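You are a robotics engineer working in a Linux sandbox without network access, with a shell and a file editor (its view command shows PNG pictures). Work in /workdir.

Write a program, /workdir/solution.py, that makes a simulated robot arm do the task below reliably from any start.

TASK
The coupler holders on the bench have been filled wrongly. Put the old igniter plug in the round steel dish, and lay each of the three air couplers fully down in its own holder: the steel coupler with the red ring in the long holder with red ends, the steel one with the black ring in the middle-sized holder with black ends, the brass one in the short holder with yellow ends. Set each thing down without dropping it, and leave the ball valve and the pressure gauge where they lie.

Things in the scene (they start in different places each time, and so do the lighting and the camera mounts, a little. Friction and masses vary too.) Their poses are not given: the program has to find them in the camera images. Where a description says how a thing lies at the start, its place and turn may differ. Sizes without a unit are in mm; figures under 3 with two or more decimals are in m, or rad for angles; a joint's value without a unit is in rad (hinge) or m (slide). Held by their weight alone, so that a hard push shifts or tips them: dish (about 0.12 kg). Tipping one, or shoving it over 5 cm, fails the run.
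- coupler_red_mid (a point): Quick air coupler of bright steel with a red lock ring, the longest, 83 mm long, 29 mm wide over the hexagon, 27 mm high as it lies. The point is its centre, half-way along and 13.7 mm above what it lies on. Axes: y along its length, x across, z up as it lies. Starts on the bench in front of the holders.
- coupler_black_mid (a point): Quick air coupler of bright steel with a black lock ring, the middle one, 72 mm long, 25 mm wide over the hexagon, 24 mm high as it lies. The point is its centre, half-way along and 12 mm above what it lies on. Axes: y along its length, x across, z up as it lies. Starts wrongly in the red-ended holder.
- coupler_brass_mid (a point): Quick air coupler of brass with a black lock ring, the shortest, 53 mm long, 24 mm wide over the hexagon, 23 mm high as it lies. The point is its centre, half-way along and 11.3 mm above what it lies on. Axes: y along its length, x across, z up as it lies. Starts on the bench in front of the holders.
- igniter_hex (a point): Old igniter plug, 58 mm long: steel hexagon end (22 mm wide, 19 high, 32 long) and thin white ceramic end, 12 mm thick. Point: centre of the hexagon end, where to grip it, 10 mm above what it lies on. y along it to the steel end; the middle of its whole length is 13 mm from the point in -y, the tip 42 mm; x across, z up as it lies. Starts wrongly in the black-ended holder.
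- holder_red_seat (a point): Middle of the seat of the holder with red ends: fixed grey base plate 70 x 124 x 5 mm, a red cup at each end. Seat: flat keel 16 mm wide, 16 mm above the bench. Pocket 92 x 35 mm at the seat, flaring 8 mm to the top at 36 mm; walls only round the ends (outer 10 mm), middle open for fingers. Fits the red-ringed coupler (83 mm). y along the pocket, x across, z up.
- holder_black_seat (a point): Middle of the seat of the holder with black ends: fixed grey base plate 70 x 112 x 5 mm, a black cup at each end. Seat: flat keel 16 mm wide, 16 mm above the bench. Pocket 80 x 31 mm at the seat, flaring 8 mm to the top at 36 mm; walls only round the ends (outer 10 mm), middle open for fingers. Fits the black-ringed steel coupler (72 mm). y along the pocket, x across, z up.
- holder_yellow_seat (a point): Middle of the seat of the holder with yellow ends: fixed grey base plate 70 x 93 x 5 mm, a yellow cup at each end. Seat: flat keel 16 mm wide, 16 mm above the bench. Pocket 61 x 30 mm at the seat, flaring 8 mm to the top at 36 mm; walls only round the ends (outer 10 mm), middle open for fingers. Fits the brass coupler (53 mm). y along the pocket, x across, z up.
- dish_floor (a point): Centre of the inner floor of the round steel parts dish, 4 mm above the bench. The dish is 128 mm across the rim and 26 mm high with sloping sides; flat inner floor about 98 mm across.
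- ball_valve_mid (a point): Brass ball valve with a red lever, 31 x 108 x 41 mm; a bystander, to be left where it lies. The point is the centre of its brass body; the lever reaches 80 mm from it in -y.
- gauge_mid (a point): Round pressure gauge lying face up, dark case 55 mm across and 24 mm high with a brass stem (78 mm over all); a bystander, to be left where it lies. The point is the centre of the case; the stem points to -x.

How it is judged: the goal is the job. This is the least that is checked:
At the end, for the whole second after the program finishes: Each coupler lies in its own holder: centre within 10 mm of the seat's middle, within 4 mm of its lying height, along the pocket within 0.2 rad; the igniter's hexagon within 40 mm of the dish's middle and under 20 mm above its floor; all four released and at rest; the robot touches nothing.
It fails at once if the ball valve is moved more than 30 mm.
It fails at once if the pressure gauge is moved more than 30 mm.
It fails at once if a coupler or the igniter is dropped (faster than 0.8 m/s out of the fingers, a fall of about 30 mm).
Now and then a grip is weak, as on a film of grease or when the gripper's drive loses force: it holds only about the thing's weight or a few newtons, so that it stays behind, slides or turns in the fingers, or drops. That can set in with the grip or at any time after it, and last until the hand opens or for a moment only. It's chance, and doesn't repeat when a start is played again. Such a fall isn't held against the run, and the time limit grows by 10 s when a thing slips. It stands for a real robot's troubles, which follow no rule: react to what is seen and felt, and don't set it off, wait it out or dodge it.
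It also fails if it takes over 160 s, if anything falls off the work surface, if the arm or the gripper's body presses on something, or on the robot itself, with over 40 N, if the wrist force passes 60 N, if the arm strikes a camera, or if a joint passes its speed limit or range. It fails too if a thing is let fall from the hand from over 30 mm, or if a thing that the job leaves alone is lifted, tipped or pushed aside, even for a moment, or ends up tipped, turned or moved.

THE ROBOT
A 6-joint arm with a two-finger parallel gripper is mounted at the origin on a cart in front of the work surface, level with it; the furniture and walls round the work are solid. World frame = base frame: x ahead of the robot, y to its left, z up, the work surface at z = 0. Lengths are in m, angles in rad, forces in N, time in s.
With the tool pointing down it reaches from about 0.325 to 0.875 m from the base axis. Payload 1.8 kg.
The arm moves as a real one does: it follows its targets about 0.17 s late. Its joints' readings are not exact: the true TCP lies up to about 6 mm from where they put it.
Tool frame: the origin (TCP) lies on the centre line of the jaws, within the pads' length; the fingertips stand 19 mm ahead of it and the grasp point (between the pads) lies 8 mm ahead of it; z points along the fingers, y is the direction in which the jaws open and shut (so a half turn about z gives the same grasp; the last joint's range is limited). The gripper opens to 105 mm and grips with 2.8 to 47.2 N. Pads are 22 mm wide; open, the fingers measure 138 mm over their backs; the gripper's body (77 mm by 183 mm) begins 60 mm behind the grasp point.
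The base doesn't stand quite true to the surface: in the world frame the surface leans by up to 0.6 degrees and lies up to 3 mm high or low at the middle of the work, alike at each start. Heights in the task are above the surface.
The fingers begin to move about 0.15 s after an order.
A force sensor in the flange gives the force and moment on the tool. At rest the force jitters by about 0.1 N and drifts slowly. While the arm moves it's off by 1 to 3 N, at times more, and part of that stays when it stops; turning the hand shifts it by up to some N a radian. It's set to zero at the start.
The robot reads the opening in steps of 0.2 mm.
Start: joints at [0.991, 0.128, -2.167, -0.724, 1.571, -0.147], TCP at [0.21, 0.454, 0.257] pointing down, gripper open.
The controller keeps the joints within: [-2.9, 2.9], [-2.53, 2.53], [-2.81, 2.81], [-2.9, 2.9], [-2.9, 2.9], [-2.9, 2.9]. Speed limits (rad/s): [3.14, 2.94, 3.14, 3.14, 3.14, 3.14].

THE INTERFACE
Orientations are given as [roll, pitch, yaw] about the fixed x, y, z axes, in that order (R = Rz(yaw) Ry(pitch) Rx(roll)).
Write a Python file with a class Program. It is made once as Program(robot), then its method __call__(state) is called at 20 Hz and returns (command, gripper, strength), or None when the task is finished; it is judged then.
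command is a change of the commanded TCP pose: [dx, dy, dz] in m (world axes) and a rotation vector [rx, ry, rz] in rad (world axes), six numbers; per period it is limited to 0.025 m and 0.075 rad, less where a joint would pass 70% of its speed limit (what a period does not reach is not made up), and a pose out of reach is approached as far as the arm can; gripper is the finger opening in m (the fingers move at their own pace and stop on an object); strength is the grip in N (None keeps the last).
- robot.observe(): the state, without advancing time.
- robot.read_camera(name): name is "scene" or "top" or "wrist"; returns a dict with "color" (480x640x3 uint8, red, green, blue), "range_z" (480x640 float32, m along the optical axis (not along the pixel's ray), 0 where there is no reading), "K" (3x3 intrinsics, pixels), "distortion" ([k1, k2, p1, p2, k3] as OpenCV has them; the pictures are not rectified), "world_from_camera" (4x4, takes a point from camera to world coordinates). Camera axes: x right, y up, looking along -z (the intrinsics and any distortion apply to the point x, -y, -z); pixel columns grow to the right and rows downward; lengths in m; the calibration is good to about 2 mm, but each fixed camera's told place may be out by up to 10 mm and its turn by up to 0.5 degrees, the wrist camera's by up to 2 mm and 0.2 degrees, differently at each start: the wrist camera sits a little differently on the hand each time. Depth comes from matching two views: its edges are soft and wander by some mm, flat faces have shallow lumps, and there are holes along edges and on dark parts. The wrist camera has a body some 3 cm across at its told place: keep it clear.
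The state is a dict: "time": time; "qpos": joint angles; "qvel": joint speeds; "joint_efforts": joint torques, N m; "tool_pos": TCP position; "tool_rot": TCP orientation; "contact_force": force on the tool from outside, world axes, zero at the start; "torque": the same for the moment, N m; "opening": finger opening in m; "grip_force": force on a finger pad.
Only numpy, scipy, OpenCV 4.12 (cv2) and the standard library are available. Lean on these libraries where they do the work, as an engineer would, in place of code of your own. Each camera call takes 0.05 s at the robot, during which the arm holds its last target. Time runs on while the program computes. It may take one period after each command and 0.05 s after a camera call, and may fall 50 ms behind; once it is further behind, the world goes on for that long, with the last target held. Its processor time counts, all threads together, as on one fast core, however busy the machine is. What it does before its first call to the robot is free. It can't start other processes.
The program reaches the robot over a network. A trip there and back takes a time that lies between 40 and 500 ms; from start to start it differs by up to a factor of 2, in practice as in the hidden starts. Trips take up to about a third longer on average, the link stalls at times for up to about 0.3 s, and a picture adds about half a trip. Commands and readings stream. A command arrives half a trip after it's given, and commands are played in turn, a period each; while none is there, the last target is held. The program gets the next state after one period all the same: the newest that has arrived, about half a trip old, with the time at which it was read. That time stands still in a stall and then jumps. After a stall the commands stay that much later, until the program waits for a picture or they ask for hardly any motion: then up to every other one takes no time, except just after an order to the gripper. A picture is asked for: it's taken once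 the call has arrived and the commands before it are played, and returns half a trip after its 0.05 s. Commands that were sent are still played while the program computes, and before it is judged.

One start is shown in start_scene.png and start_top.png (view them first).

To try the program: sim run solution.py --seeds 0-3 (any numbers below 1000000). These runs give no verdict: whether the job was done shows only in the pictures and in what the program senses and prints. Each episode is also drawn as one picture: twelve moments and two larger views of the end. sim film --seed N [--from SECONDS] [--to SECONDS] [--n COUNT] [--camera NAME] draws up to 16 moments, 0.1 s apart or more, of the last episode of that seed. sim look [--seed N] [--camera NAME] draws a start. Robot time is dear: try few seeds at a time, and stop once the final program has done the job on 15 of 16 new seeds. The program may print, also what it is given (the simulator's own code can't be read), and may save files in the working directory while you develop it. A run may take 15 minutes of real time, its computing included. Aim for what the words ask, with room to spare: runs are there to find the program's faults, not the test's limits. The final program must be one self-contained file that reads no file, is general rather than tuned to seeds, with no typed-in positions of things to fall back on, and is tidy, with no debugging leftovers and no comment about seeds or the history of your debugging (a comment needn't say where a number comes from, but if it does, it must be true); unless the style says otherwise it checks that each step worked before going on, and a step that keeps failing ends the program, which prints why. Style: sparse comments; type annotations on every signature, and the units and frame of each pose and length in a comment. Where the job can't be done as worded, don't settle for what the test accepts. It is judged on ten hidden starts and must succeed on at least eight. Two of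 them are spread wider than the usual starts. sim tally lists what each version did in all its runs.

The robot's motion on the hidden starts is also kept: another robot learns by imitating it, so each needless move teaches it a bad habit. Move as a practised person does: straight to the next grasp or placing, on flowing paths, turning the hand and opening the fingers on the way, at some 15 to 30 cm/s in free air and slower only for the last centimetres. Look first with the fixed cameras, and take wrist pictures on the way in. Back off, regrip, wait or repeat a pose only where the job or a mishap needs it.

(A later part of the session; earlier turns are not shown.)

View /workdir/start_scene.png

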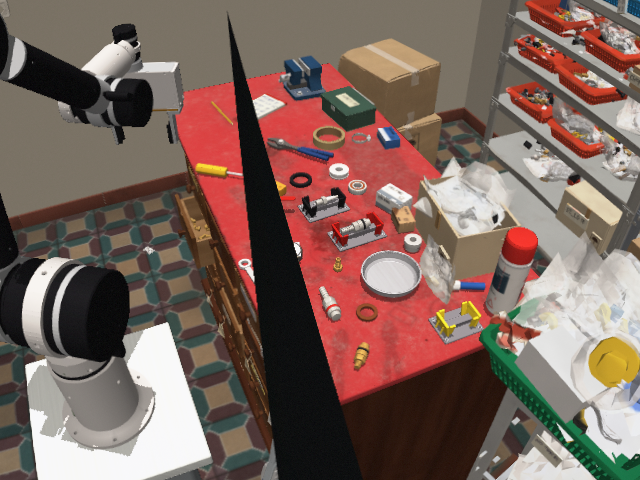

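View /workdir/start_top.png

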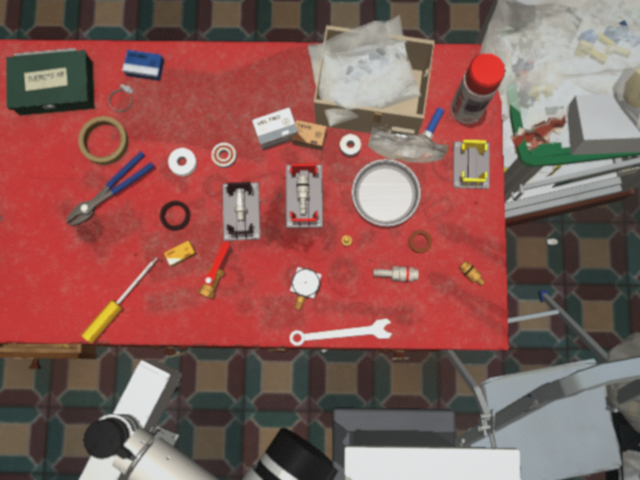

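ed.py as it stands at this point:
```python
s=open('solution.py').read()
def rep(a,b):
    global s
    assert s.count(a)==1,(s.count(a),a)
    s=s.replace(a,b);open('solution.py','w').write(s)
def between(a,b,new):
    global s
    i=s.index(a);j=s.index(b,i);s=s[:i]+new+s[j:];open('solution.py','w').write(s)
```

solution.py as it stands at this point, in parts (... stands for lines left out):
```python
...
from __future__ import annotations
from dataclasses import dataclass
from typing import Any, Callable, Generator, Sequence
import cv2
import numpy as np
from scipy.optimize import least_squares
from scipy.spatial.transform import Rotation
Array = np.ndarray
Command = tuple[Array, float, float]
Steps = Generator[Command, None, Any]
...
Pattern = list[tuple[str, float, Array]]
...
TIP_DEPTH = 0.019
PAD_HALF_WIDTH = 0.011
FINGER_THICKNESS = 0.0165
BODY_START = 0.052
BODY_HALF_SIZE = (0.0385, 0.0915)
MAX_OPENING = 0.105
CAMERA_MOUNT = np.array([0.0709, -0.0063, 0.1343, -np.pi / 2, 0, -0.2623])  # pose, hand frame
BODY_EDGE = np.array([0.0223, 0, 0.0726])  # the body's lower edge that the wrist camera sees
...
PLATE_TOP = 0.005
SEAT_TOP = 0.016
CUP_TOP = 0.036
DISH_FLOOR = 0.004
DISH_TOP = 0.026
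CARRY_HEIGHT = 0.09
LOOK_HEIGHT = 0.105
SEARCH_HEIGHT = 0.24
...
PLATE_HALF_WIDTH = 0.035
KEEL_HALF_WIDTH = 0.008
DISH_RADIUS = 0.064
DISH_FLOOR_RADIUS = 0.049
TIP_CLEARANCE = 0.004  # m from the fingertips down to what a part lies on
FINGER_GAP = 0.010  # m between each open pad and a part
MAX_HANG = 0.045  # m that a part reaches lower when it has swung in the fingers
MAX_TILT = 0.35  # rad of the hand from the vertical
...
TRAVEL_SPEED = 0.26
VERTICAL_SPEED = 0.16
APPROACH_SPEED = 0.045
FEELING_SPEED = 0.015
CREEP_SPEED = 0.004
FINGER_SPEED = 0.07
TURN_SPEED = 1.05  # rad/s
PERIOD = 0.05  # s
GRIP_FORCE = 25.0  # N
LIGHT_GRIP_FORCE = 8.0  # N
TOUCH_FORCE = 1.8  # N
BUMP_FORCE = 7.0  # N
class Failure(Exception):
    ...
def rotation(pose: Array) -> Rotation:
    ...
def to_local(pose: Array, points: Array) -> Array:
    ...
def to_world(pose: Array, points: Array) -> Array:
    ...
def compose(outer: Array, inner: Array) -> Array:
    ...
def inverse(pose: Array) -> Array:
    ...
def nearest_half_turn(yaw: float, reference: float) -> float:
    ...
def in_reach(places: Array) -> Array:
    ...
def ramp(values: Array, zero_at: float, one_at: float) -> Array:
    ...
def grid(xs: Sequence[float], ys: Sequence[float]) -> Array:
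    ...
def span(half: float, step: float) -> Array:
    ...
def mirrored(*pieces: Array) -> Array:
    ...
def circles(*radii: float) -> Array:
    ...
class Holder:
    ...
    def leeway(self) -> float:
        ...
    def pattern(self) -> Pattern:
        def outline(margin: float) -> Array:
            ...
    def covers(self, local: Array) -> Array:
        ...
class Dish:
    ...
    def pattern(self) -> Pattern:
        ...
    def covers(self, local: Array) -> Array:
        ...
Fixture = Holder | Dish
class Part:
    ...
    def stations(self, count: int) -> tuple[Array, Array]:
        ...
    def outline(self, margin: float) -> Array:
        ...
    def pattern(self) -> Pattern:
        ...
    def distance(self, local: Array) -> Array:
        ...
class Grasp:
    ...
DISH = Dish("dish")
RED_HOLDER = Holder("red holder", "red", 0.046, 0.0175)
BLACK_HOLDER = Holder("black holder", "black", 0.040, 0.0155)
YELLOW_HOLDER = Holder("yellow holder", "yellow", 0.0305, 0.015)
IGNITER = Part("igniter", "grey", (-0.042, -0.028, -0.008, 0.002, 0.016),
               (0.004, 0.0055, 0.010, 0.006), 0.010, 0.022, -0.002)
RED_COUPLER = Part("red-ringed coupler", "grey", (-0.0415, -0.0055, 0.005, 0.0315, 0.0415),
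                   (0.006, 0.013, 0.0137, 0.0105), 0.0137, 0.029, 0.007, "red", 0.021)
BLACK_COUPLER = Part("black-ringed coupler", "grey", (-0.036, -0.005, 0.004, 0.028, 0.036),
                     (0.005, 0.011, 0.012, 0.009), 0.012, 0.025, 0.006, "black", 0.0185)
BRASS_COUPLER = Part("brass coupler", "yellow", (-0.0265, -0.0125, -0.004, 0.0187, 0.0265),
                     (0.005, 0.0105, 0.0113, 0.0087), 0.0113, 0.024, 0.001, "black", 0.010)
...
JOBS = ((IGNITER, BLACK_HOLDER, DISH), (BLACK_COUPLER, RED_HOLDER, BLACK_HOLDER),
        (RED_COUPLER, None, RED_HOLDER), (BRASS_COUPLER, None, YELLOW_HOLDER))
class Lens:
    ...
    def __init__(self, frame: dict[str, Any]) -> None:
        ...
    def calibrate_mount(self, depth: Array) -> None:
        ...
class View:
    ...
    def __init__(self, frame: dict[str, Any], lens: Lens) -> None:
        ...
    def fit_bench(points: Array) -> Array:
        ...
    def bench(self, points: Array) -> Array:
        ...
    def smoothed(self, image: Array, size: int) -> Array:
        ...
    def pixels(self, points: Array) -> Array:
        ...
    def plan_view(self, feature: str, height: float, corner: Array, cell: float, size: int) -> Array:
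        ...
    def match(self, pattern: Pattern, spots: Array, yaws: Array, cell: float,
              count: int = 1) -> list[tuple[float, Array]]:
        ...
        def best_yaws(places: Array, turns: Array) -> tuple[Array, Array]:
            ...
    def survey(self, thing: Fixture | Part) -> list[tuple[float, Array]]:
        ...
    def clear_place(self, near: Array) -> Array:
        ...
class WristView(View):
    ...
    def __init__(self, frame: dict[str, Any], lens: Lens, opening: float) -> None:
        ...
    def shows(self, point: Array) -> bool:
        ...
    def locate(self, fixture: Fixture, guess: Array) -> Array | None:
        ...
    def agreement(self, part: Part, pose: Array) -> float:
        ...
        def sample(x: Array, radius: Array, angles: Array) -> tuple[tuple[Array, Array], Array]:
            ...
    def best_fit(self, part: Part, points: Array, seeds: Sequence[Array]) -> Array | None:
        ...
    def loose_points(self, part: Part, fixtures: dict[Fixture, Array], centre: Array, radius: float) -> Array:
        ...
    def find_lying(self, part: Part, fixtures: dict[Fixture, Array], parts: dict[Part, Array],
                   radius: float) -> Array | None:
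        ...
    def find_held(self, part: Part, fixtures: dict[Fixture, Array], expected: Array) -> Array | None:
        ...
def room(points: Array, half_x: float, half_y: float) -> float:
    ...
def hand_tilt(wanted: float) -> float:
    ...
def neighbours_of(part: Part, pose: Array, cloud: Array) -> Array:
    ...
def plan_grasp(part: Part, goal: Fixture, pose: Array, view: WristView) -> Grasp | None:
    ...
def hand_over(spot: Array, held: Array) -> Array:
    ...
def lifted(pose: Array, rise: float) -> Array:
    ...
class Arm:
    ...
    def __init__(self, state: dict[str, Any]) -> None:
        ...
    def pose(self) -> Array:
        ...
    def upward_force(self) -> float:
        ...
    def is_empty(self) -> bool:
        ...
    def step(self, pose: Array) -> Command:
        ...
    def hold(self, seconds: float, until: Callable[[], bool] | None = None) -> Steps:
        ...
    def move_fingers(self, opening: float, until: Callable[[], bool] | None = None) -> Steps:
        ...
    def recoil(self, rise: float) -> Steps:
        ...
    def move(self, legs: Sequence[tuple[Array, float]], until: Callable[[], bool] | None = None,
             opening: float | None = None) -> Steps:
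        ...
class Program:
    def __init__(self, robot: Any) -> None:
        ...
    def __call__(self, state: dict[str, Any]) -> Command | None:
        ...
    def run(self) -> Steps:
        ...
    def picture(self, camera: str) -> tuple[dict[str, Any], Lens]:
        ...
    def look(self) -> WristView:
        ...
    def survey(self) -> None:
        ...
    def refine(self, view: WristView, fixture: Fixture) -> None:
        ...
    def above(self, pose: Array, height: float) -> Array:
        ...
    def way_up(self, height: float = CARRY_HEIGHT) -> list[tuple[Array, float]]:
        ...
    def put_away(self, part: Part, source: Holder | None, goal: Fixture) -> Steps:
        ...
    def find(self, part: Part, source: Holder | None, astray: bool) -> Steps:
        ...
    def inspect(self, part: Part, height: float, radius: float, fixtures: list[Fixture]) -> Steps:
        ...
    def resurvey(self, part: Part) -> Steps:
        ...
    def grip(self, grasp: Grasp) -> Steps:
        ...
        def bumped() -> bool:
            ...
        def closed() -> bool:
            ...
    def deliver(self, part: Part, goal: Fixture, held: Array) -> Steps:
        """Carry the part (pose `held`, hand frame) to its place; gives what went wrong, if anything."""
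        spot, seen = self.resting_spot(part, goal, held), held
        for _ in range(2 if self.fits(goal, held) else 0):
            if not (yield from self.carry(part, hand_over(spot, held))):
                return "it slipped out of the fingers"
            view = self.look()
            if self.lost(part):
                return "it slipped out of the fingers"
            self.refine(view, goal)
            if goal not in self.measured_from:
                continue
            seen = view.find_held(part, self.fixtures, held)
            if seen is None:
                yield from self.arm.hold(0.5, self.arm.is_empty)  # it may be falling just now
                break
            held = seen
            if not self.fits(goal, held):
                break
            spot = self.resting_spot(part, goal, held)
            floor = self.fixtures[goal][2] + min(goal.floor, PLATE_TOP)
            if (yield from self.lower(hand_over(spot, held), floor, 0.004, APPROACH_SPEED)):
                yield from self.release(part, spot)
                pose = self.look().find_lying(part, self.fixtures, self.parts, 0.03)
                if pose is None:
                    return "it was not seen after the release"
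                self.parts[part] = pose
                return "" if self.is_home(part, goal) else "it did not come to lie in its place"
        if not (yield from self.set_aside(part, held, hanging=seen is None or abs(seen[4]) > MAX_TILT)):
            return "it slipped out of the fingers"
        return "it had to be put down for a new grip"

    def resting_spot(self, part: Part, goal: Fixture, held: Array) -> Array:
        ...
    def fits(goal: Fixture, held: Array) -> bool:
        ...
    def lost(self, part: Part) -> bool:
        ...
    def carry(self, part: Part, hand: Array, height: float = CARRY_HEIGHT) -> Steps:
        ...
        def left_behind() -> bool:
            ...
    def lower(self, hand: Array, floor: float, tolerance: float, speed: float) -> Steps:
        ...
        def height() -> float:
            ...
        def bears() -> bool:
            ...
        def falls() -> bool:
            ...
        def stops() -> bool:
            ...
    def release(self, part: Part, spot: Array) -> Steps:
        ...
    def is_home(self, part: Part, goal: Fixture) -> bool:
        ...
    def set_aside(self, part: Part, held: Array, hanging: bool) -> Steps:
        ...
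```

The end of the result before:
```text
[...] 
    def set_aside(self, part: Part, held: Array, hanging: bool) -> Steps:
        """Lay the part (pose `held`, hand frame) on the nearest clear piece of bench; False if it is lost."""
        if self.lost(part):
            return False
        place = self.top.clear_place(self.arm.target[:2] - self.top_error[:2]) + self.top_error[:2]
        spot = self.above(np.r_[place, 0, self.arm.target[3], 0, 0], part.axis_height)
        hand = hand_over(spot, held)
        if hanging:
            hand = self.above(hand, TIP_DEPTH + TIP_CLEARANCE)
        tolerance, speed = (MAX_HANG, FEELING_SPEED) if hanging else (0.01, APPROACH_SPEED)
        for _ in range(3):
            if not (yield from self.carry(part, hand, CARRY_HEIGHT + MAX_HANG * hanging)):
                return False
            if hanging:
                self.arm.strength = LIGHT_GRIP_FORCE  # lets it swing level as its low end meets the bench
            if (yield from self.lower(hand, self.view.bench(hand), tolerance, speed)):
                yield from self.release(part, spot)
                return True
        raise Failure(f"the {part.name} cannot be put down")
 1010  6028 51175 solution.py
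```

```bash
cd /workdir; python3 - <<'E'
from ed import *
rep('''        return "it had to be put down for a new grip"
''','''        return "it had to be put down for a new grip" if goal in self.measured_from else f"the {goal.name} was not seen"
''')
E
grep -oE "^ *(def|class) \w+" solution.py | sort | uniq -d; awk 'length>120' solution.py; sim run solution.py --seeds 100-107 | tee f1.txt
```

```text
    def __init__
    def covers
    def pattern
    def survey
seed 100: ran (42.68 s, 0.97 s of it while the program computed)
  peaks (forces smoothed over 0.04 s; joint_speed as a share of its limit): {'wrist_N': 13.18, 'joint_speed': 0.33}
  printed:
    igniter: lies in the dish, 6 mm from its middle.
    black-ringed coupler: lies in the black holder, 2 mm from its middle.
    red-ringed coupler: lies in the red holder, 2 mm from its middle.
    brass coupler: lies in the yellow holder, 2 mm from its middle.
    Done: all four parts were seen in their places.
seed 101: ran (43.31 s, 0.91 s of it while the program computed)
  peaks (forces smoothed over 0.04 s; joint_speed as a share of its limit): {'wrist_N': 11.79, 'joint_speed': 0.35}
  printed:
    igniter: lies in the dish, 6 mm from its middle.
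    black-ringed coupler: lies in the black holder, 1 mm from its middle.
    red-ringed coupler: lies in the red holder, 2 mm from its middle.
    brass coupler: lies in the yellow holder, 2 mm from its middle.
    Done: all four parts were seen in their places.
seed 102: ran (40.83 s, 0.82 s of it while the program computed)
  peaks (forces smoothed over 0.04 s; joint_speed as a share of its limit): {'wrist_N': 9.4, 'joint_speed': 0.38}
  printed:
    igniter: lies in the dish, 6 mm from its middle.
    black-ringed coupler: lies in the black holder, 1 mm from its middle.
    red-ringed coupler: lies in the red holder, 1 mm from its middle.
    brass coupler: lies in the yellow holder, 1 mm from its middle.
    Done: all four parts were seen in their places.
seed 103: ran (42.15 s, 0.79 s of it while the program computed)
  peaks (forces smoothed over 0.04 s; joint_speed as a share of its limit): {'wrist_N': 11.76, 'joint_speed': 0.42}
  printed:
    igniter: lies in the dish, 8 mm from its middle.
    black-ringed coupler: lies in the black holder, 3 mm from its middle.
    red-ringed coupler: lies in the red holder, 1 mm from its middle.
    brass coupler: lies in the yellow holder, 1 mm from its middle.
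    Done: all four parts were seen in their places.
seed 104: ran (40.68 s, 0.88 s of it while the program computed)
  peaks (forces smoothed over 0.04 s; joint_speed as a share of its limit): {'wrist_N': 8.69, 'joint_speed': 0.27}
  printed:
    igniter: lies in the dish, 7 mm from its middle.
    black-ringed coupler: lies in the black holder, 1 mm from its middle.
    red-ringed coupler: lies in the red holder, 2 mm from its middle.
    brass coupler: lies in the yellow holder, 1 mm from its middle.
    Done: all four parts were seen in their places.
seed 105: ran (40.8 s, 0.91 s of it while the program computed)
  peaks (forces smoothed over 0.04 s; joint_speed as a share of its limit): {'wrist_N': 8.85, 'joint_speed': 0.29}
  printed:
    igniter: lies in the dish, 7 mm from its middle.
    black-ringed coupler: lies in the black holder, 2 mm from its middle.
    red-ringed coupler: lies in the red holder, 1 mm from its middle.
    brass coupler: lies in the yellow holder, 1 mm from its middle.
    Done: all four parts were seen in their places.
seed 106: ran (42.66 s, 0.85 s of it while the program computed)
  peaks (forces smoothed over 0.04 s; joint_speed as a share of its limit): {'wrist_N': 10.62, 'joint_speed': 0.26}
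  printed:
    igniter: lies in the dish, 6 mm from its middle.
    black-ringed coupler: lies in the black holder, 2 mm from its middle.
    red-ringed coupler: lies in the red holder, 1 mm from its middle.
    brass coupler: lies in the yellow holder, 0 mm from its middle.
    Done: all four parts were seen in their places.
seed 107: ran (43.35 s, 0.94 s of it while the program computed)
  peaks (forces smoothed over 0.04 s; joint_speed as a share of its limit): {'wrist_N': 12.78, 'joint_speed': 0.41}
  printed:
    igniter: lies in the dish, 6 mm from its middle.
    black-ringed coupler: lies in the black holder, 2 mm from its middle.
    red-ringed coupler: lies in the red holder, 1 mm from its middle.
    brass coupler: lies in the yellow holder, 1 mm from its middle.
    Done: all four parts were seen in their places.
seed 100 drawn, picture: /workdir/pics/film_46_100.png
seed 101 drawn, picture: /workdir/pics/film_46_101.png
seed 102 drawn, picture: /workdir/pics/film_46_102.png
seed 103 drawn, picture: /workdir/pics/film_46_103.png
seed 104 drawn, picture: /workdir/pics/film_46_104.png
seed 105 drawn, picture: /workdir/pics/film_46_105.png
seed 106 drawn, picture: /workdir/pics/film_46_106.png
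seed 107 drawn, picture: /workdir/pics/film_46_107.png
8 run
```

```bash
cd /workdir; sim run solution.py --seeds 108-115 | tee f2.txt | grep -v drawn; python3 -c "
import cv2,numpy as np,re,subprocess
fs=re.findall(r'seed (\d+) drawn, picture: (\S+)',open('f1.txt').read()+open('f2.txt').read())
t=[]
for s,f in fs:
    p=subprocess.run(['sim','look','--seed',s,'--camera','top'],capture_output=True,text=True).stdout.split()[-1]
    a=cv2.resize(cv2.imread(p),(600,450))[90:340,130:500];im=cv2.imread(f);b=im[675:,600:][90:340,130:500];c=cv2.resize(im[675:,:600][80:420,180:400],(162,250))
    x=np.hstack([a,b,c]).copy();cv2.putText(x,s,(3,18),0,.7,(0,255,0),2);t.append(x)
for k in (0,1): cv2.imwrite(f'm{k}.png',np.vstack([np.hstack(t[8*k+i:8*k+i+2]) for i in range(0,8,2)]))
"
```

View /workdir/m0.png

View /workdir/m1.png

```text
seed 108: ran (43.47 s, 0.9 s of it while the program computed)
  peaks (forces smoothed over 0.04 s; joint_speed as a share of its limit): {'wrist_N': 11.81, 'joint_speed': 0.26}
  printed:
    igniter: lies in the dish, 7 mm from its middle.
    black-ringed coupler: lies in the black holder, 1 mm from its middle.
    red-ringed coupler: lies in the red holder, 1 mm from its middle.
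    brass coupler: lies in the yellow holder, 2 mm from its middle.
    Done: all four parts were seen in their places.
seed 109: ran (45.21 s, 0.84 s of it while the program computed)
  peaks (forces smoothed over 0.04 s; joint_speed as a share of its limit): {'wrist_N': 11.64, 'joint_speed': 0.42}
  printed:
    igniter: lies in the dish, 6 mm from its middle.
    black-ringed coupler: lies in the black holder, 2 mm from its middle.
    red-ringed coupler: lies in the red holder, 2 mm from its middle.
    brass coupler: lies in the yellow holder, 2 mm from its middle.
    Done: all four parts were seen in their places.
seed 110: ran (45.55 s, 0.81 s of it while the program computed)
  peaks (forces smoothed over 0.04 s; joint_speed as a share of its limit): {'wrist_N': 11.48, 'joint_speed': 0.31}
  printed:
    igniter: lies in the dish, 6 mm from its middle.
    black-ringed coupler: lies in the black holder, 2 mm from its middle.
    red-ringed coupler: lies in the red holder, 4 mm from its middle.
    brass coupler: lies in the yellow holder, 0 mm from its middle.
    Done: all four parts were seen in their places.
seed 111: ran (42.14 s, 0.78 s of it while the program computed)
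  peaks (forces smoothed over 0.04 s; joint_speed as a share of its limit): {'wrist_N': 10.29, 'joint_speed': 0.3}
  printed:
    igniter: lies in the dish, 7 mm from its middle.
    black-ringed coupler: lies in the black holder, 1 mm from its middle.
    red-ringed coupler: lies in the red holder, 2 mm from its middle.
    brass coupler: lies in the yellow holder, 2 mm from its middle.
    Done: all four parts were seen in their places.
seed 112: ran (42.2 s, 1.12 s of it while the program computed)
  peaks (forces smoothed over 0.04 s; joint_speed as a share of its limit): {'wrist_N': 9.95, 'joint_speed': 0.45}
  printed:
    igniter: lies in the dish, 8 mm from its middle.
    black-ringed coupler: lies in the black holder, 2 mm from its middle.
    red-ringed coupler: lies in the red holder, 2 mm from its middle.
    brass coupler: lies in the yellow holder, 1 mm from its middle.
    Done: all four parts were seen in their places.
seed 113: ran (47.92 s, 0.89 s of it while the program computed)
  peaks (forces smoothed over 0.04 s; joint_speed as a share of its limit): {'wrist_N': 13.96, 'joint_speed': 0.42}
  printed:
    igniter: it slipped out of the fingers.
    igniter: lies in the dish, 6 mm from its middle.
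    black-ringed coupler: lies in the black holder, 2 mm from its middle.
    red-ringed coupler: lies in the red holder, 2 mm from its middle.
    brass coupler: lies in the yellow holder, 2 mm from its middle.
    Done: all four parts were seen in their places.
seed 114: ran (44.42 s, 0.8 s of it while the program computed)
  peaks (forces smoothed over 0.04 s; joint_speed as a share of its limit): {'wrist_N': 13.99, 'joint_speed': 0.38}
  printed:
    igniter: lies in the dish, 7 mm from its middle.
    black-ringed coupler: lies in the black holder, 2 mm from its middle.
    red-ringed coupler: lies in the red holder, 2 mm from its middle.
    brass coupler: lies in the yellow holder, 2 mm from its middle.
    Done: all four parts were seen in their places.
seed 115: ran (42.35 s, 0.97 s of it while the program computed)
  peaks (forces smoothed over 0.04 s; joint_speed as a share of its limit): {'wrist_N': 12.35, 'joint_speed': 0.29}
  printed:
    igniter: lies in the dish, 7 mm from its middle.
    black-ringed coupler: lies in the black holder, 1 mm from its middle.
    red-ringed coupler: lies in the red holder, 2 mm from its middle.
    brass coupler: lies in the yellow holder, 1 mm from its middle.
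    Done: all four parts were seen in their places.
8 run
```

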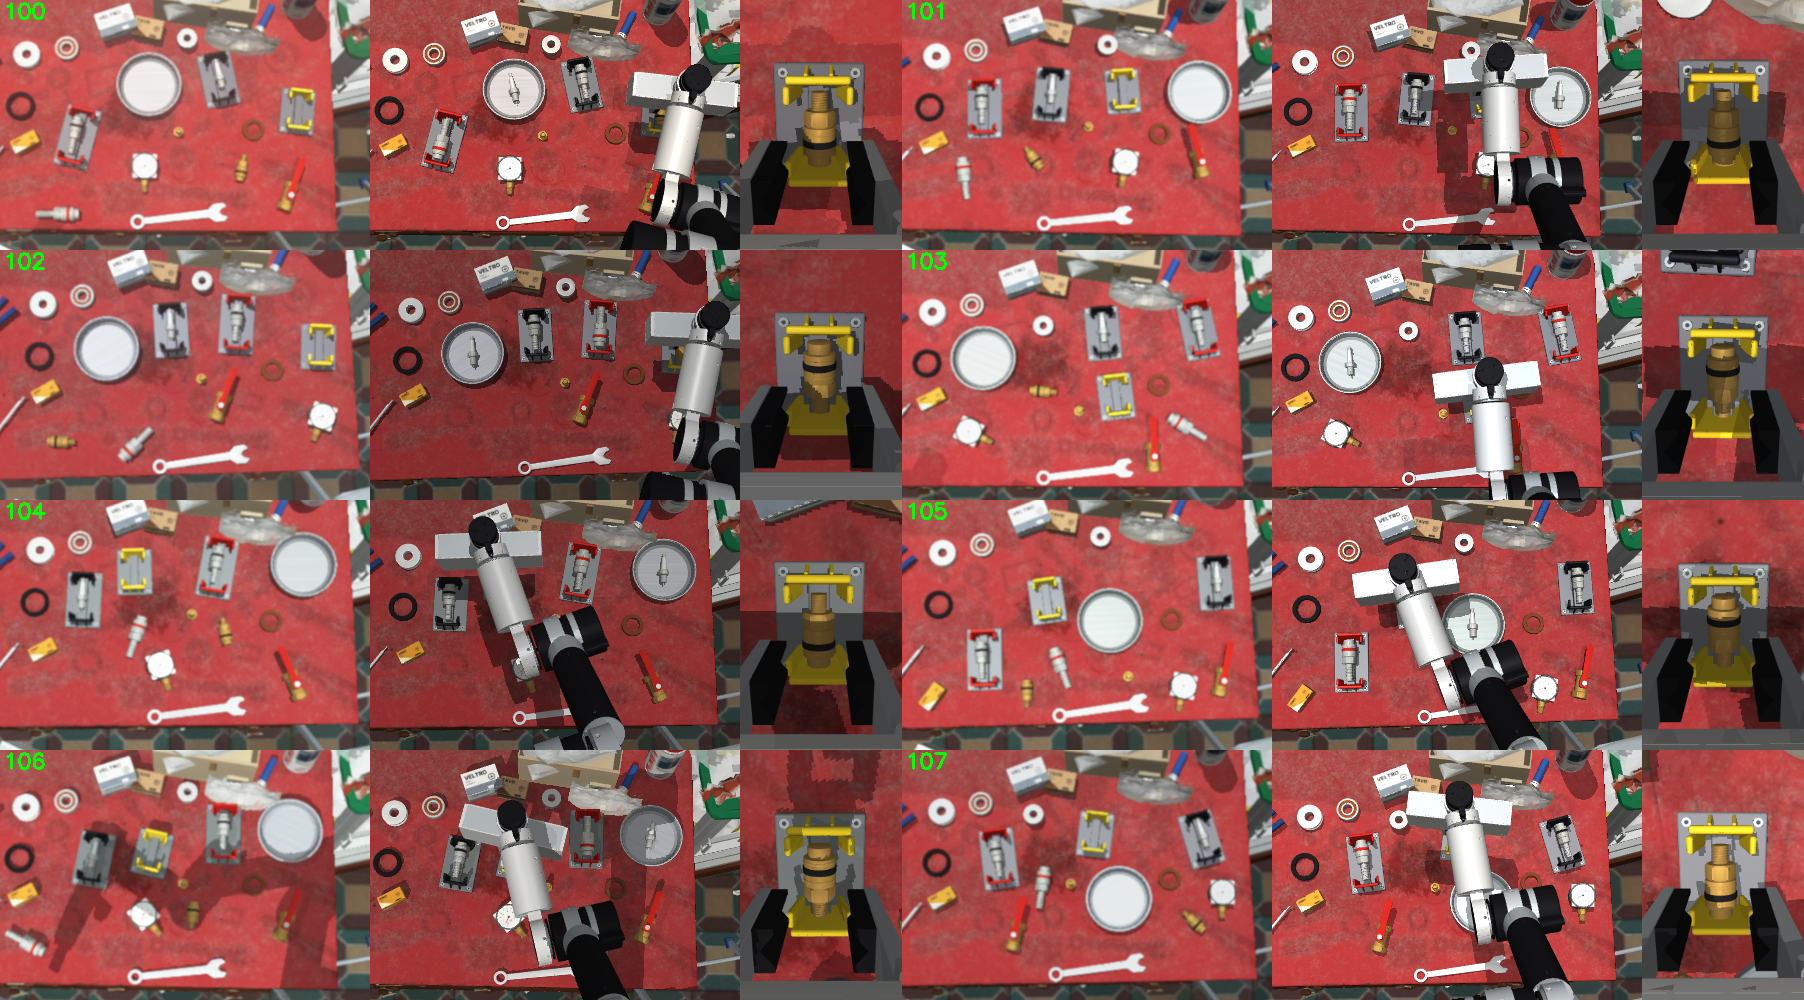

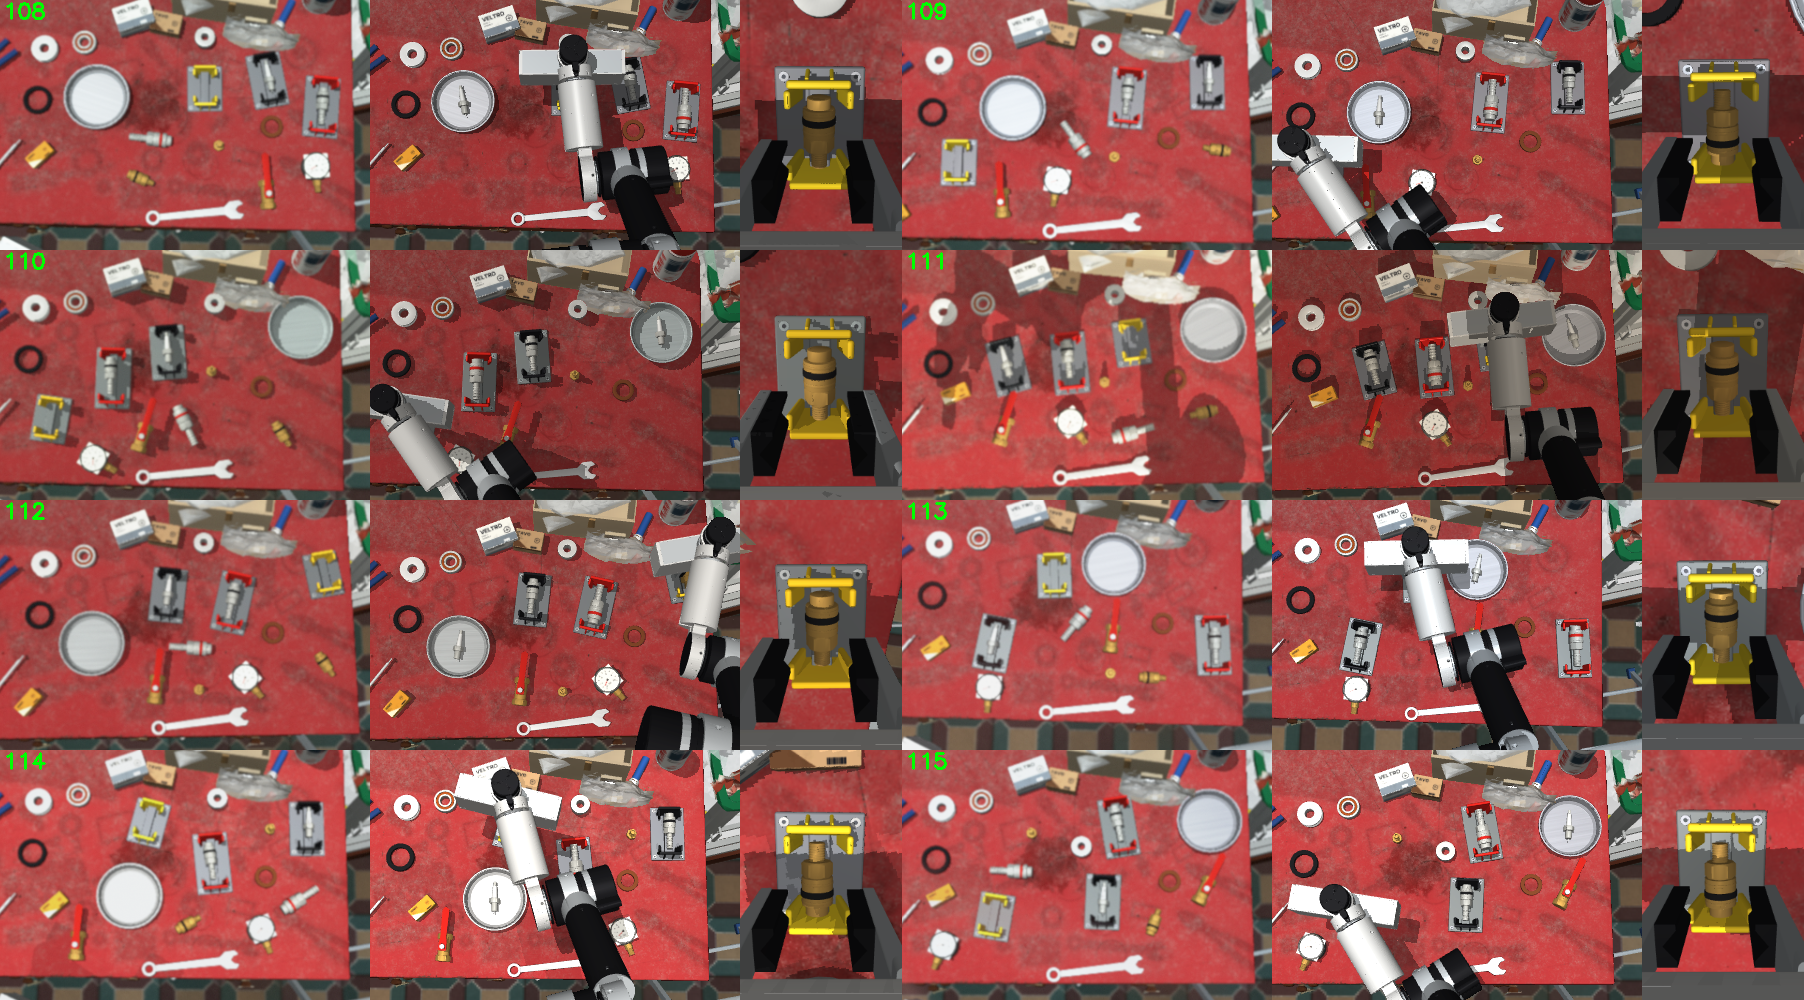

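```bash
cd /workdir; sim tally; grep -nE "pickle|open\(|debug" solution.py; python3 -m py_compile solution.py && echo ok
```

```text
version 1, cap.py: 2 runs, on seeds 0-1; peak wrist force 0 N, highest fall 0 mm, largest shift of a thing to be left alone 0 mm
version 2, cap2.py: 1 runs, on seeds 0; peak wrist force 1 N, highest fall 0 mm, largest shift of a thing to be left alone 0 mm
version 3, cap.py: 16 runs, on seeds 2-17; peak wrist force 0 N, highest fall 0 mm, largest shift of a thing to be left alone 0 mm
version 4, dev.py: 2 runs, on seeds 0-1; peak wrist force 17 N, highest fall 0 mm, largest shift of a thing to be left alone 0 mm
version 5, dev.py: 4 runs, on seeds 2-3,16-17; peak wrist force 13 N, highest fall 0 mm, largest shift of a thing to be left alone 0 mm
version 6, drop.py: 3 runs, on seeds 4-6; peak wrist force 15 N, highest fall 48 mm, largest shift of a thing to be left alone 0 mm
version 7, drop.py: 3 runs, on seeds 4,6-7; peak wrist force 61 N, highest fall 43 mm, largest shift of a thing to be left alone 0 mm
version 8, dev.py: 1 runs, on seeds 4; peak wrist force 14 N, highest fall 0 mm, largest shift of a thing to be left alone 0 mm
version 9, drop.py: 2 runs, on seeds 7-8; peak wrist force 16 N, highest fall 45 mm, largest shift of a thing to be left alone 2 mm
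version 10, drop.py: 2 runs, on seeds 9-10; peak wrist force 61 N, highest fall 0 mm, largest shift of a thing to be left alone 0 mm
version 11, drop.py: 2 runs, on seeds 9-10; peak wrist force 11 N, highest fall 9 mm, largest shift of a thing to be left alone 24 mm
version 12, solution.py as it stands: 16 runs, on seeds 100-115; peak wrist force 14 N, highest fall 0 mm, largest shift of a thing to be left alone 0 mm
ok
```

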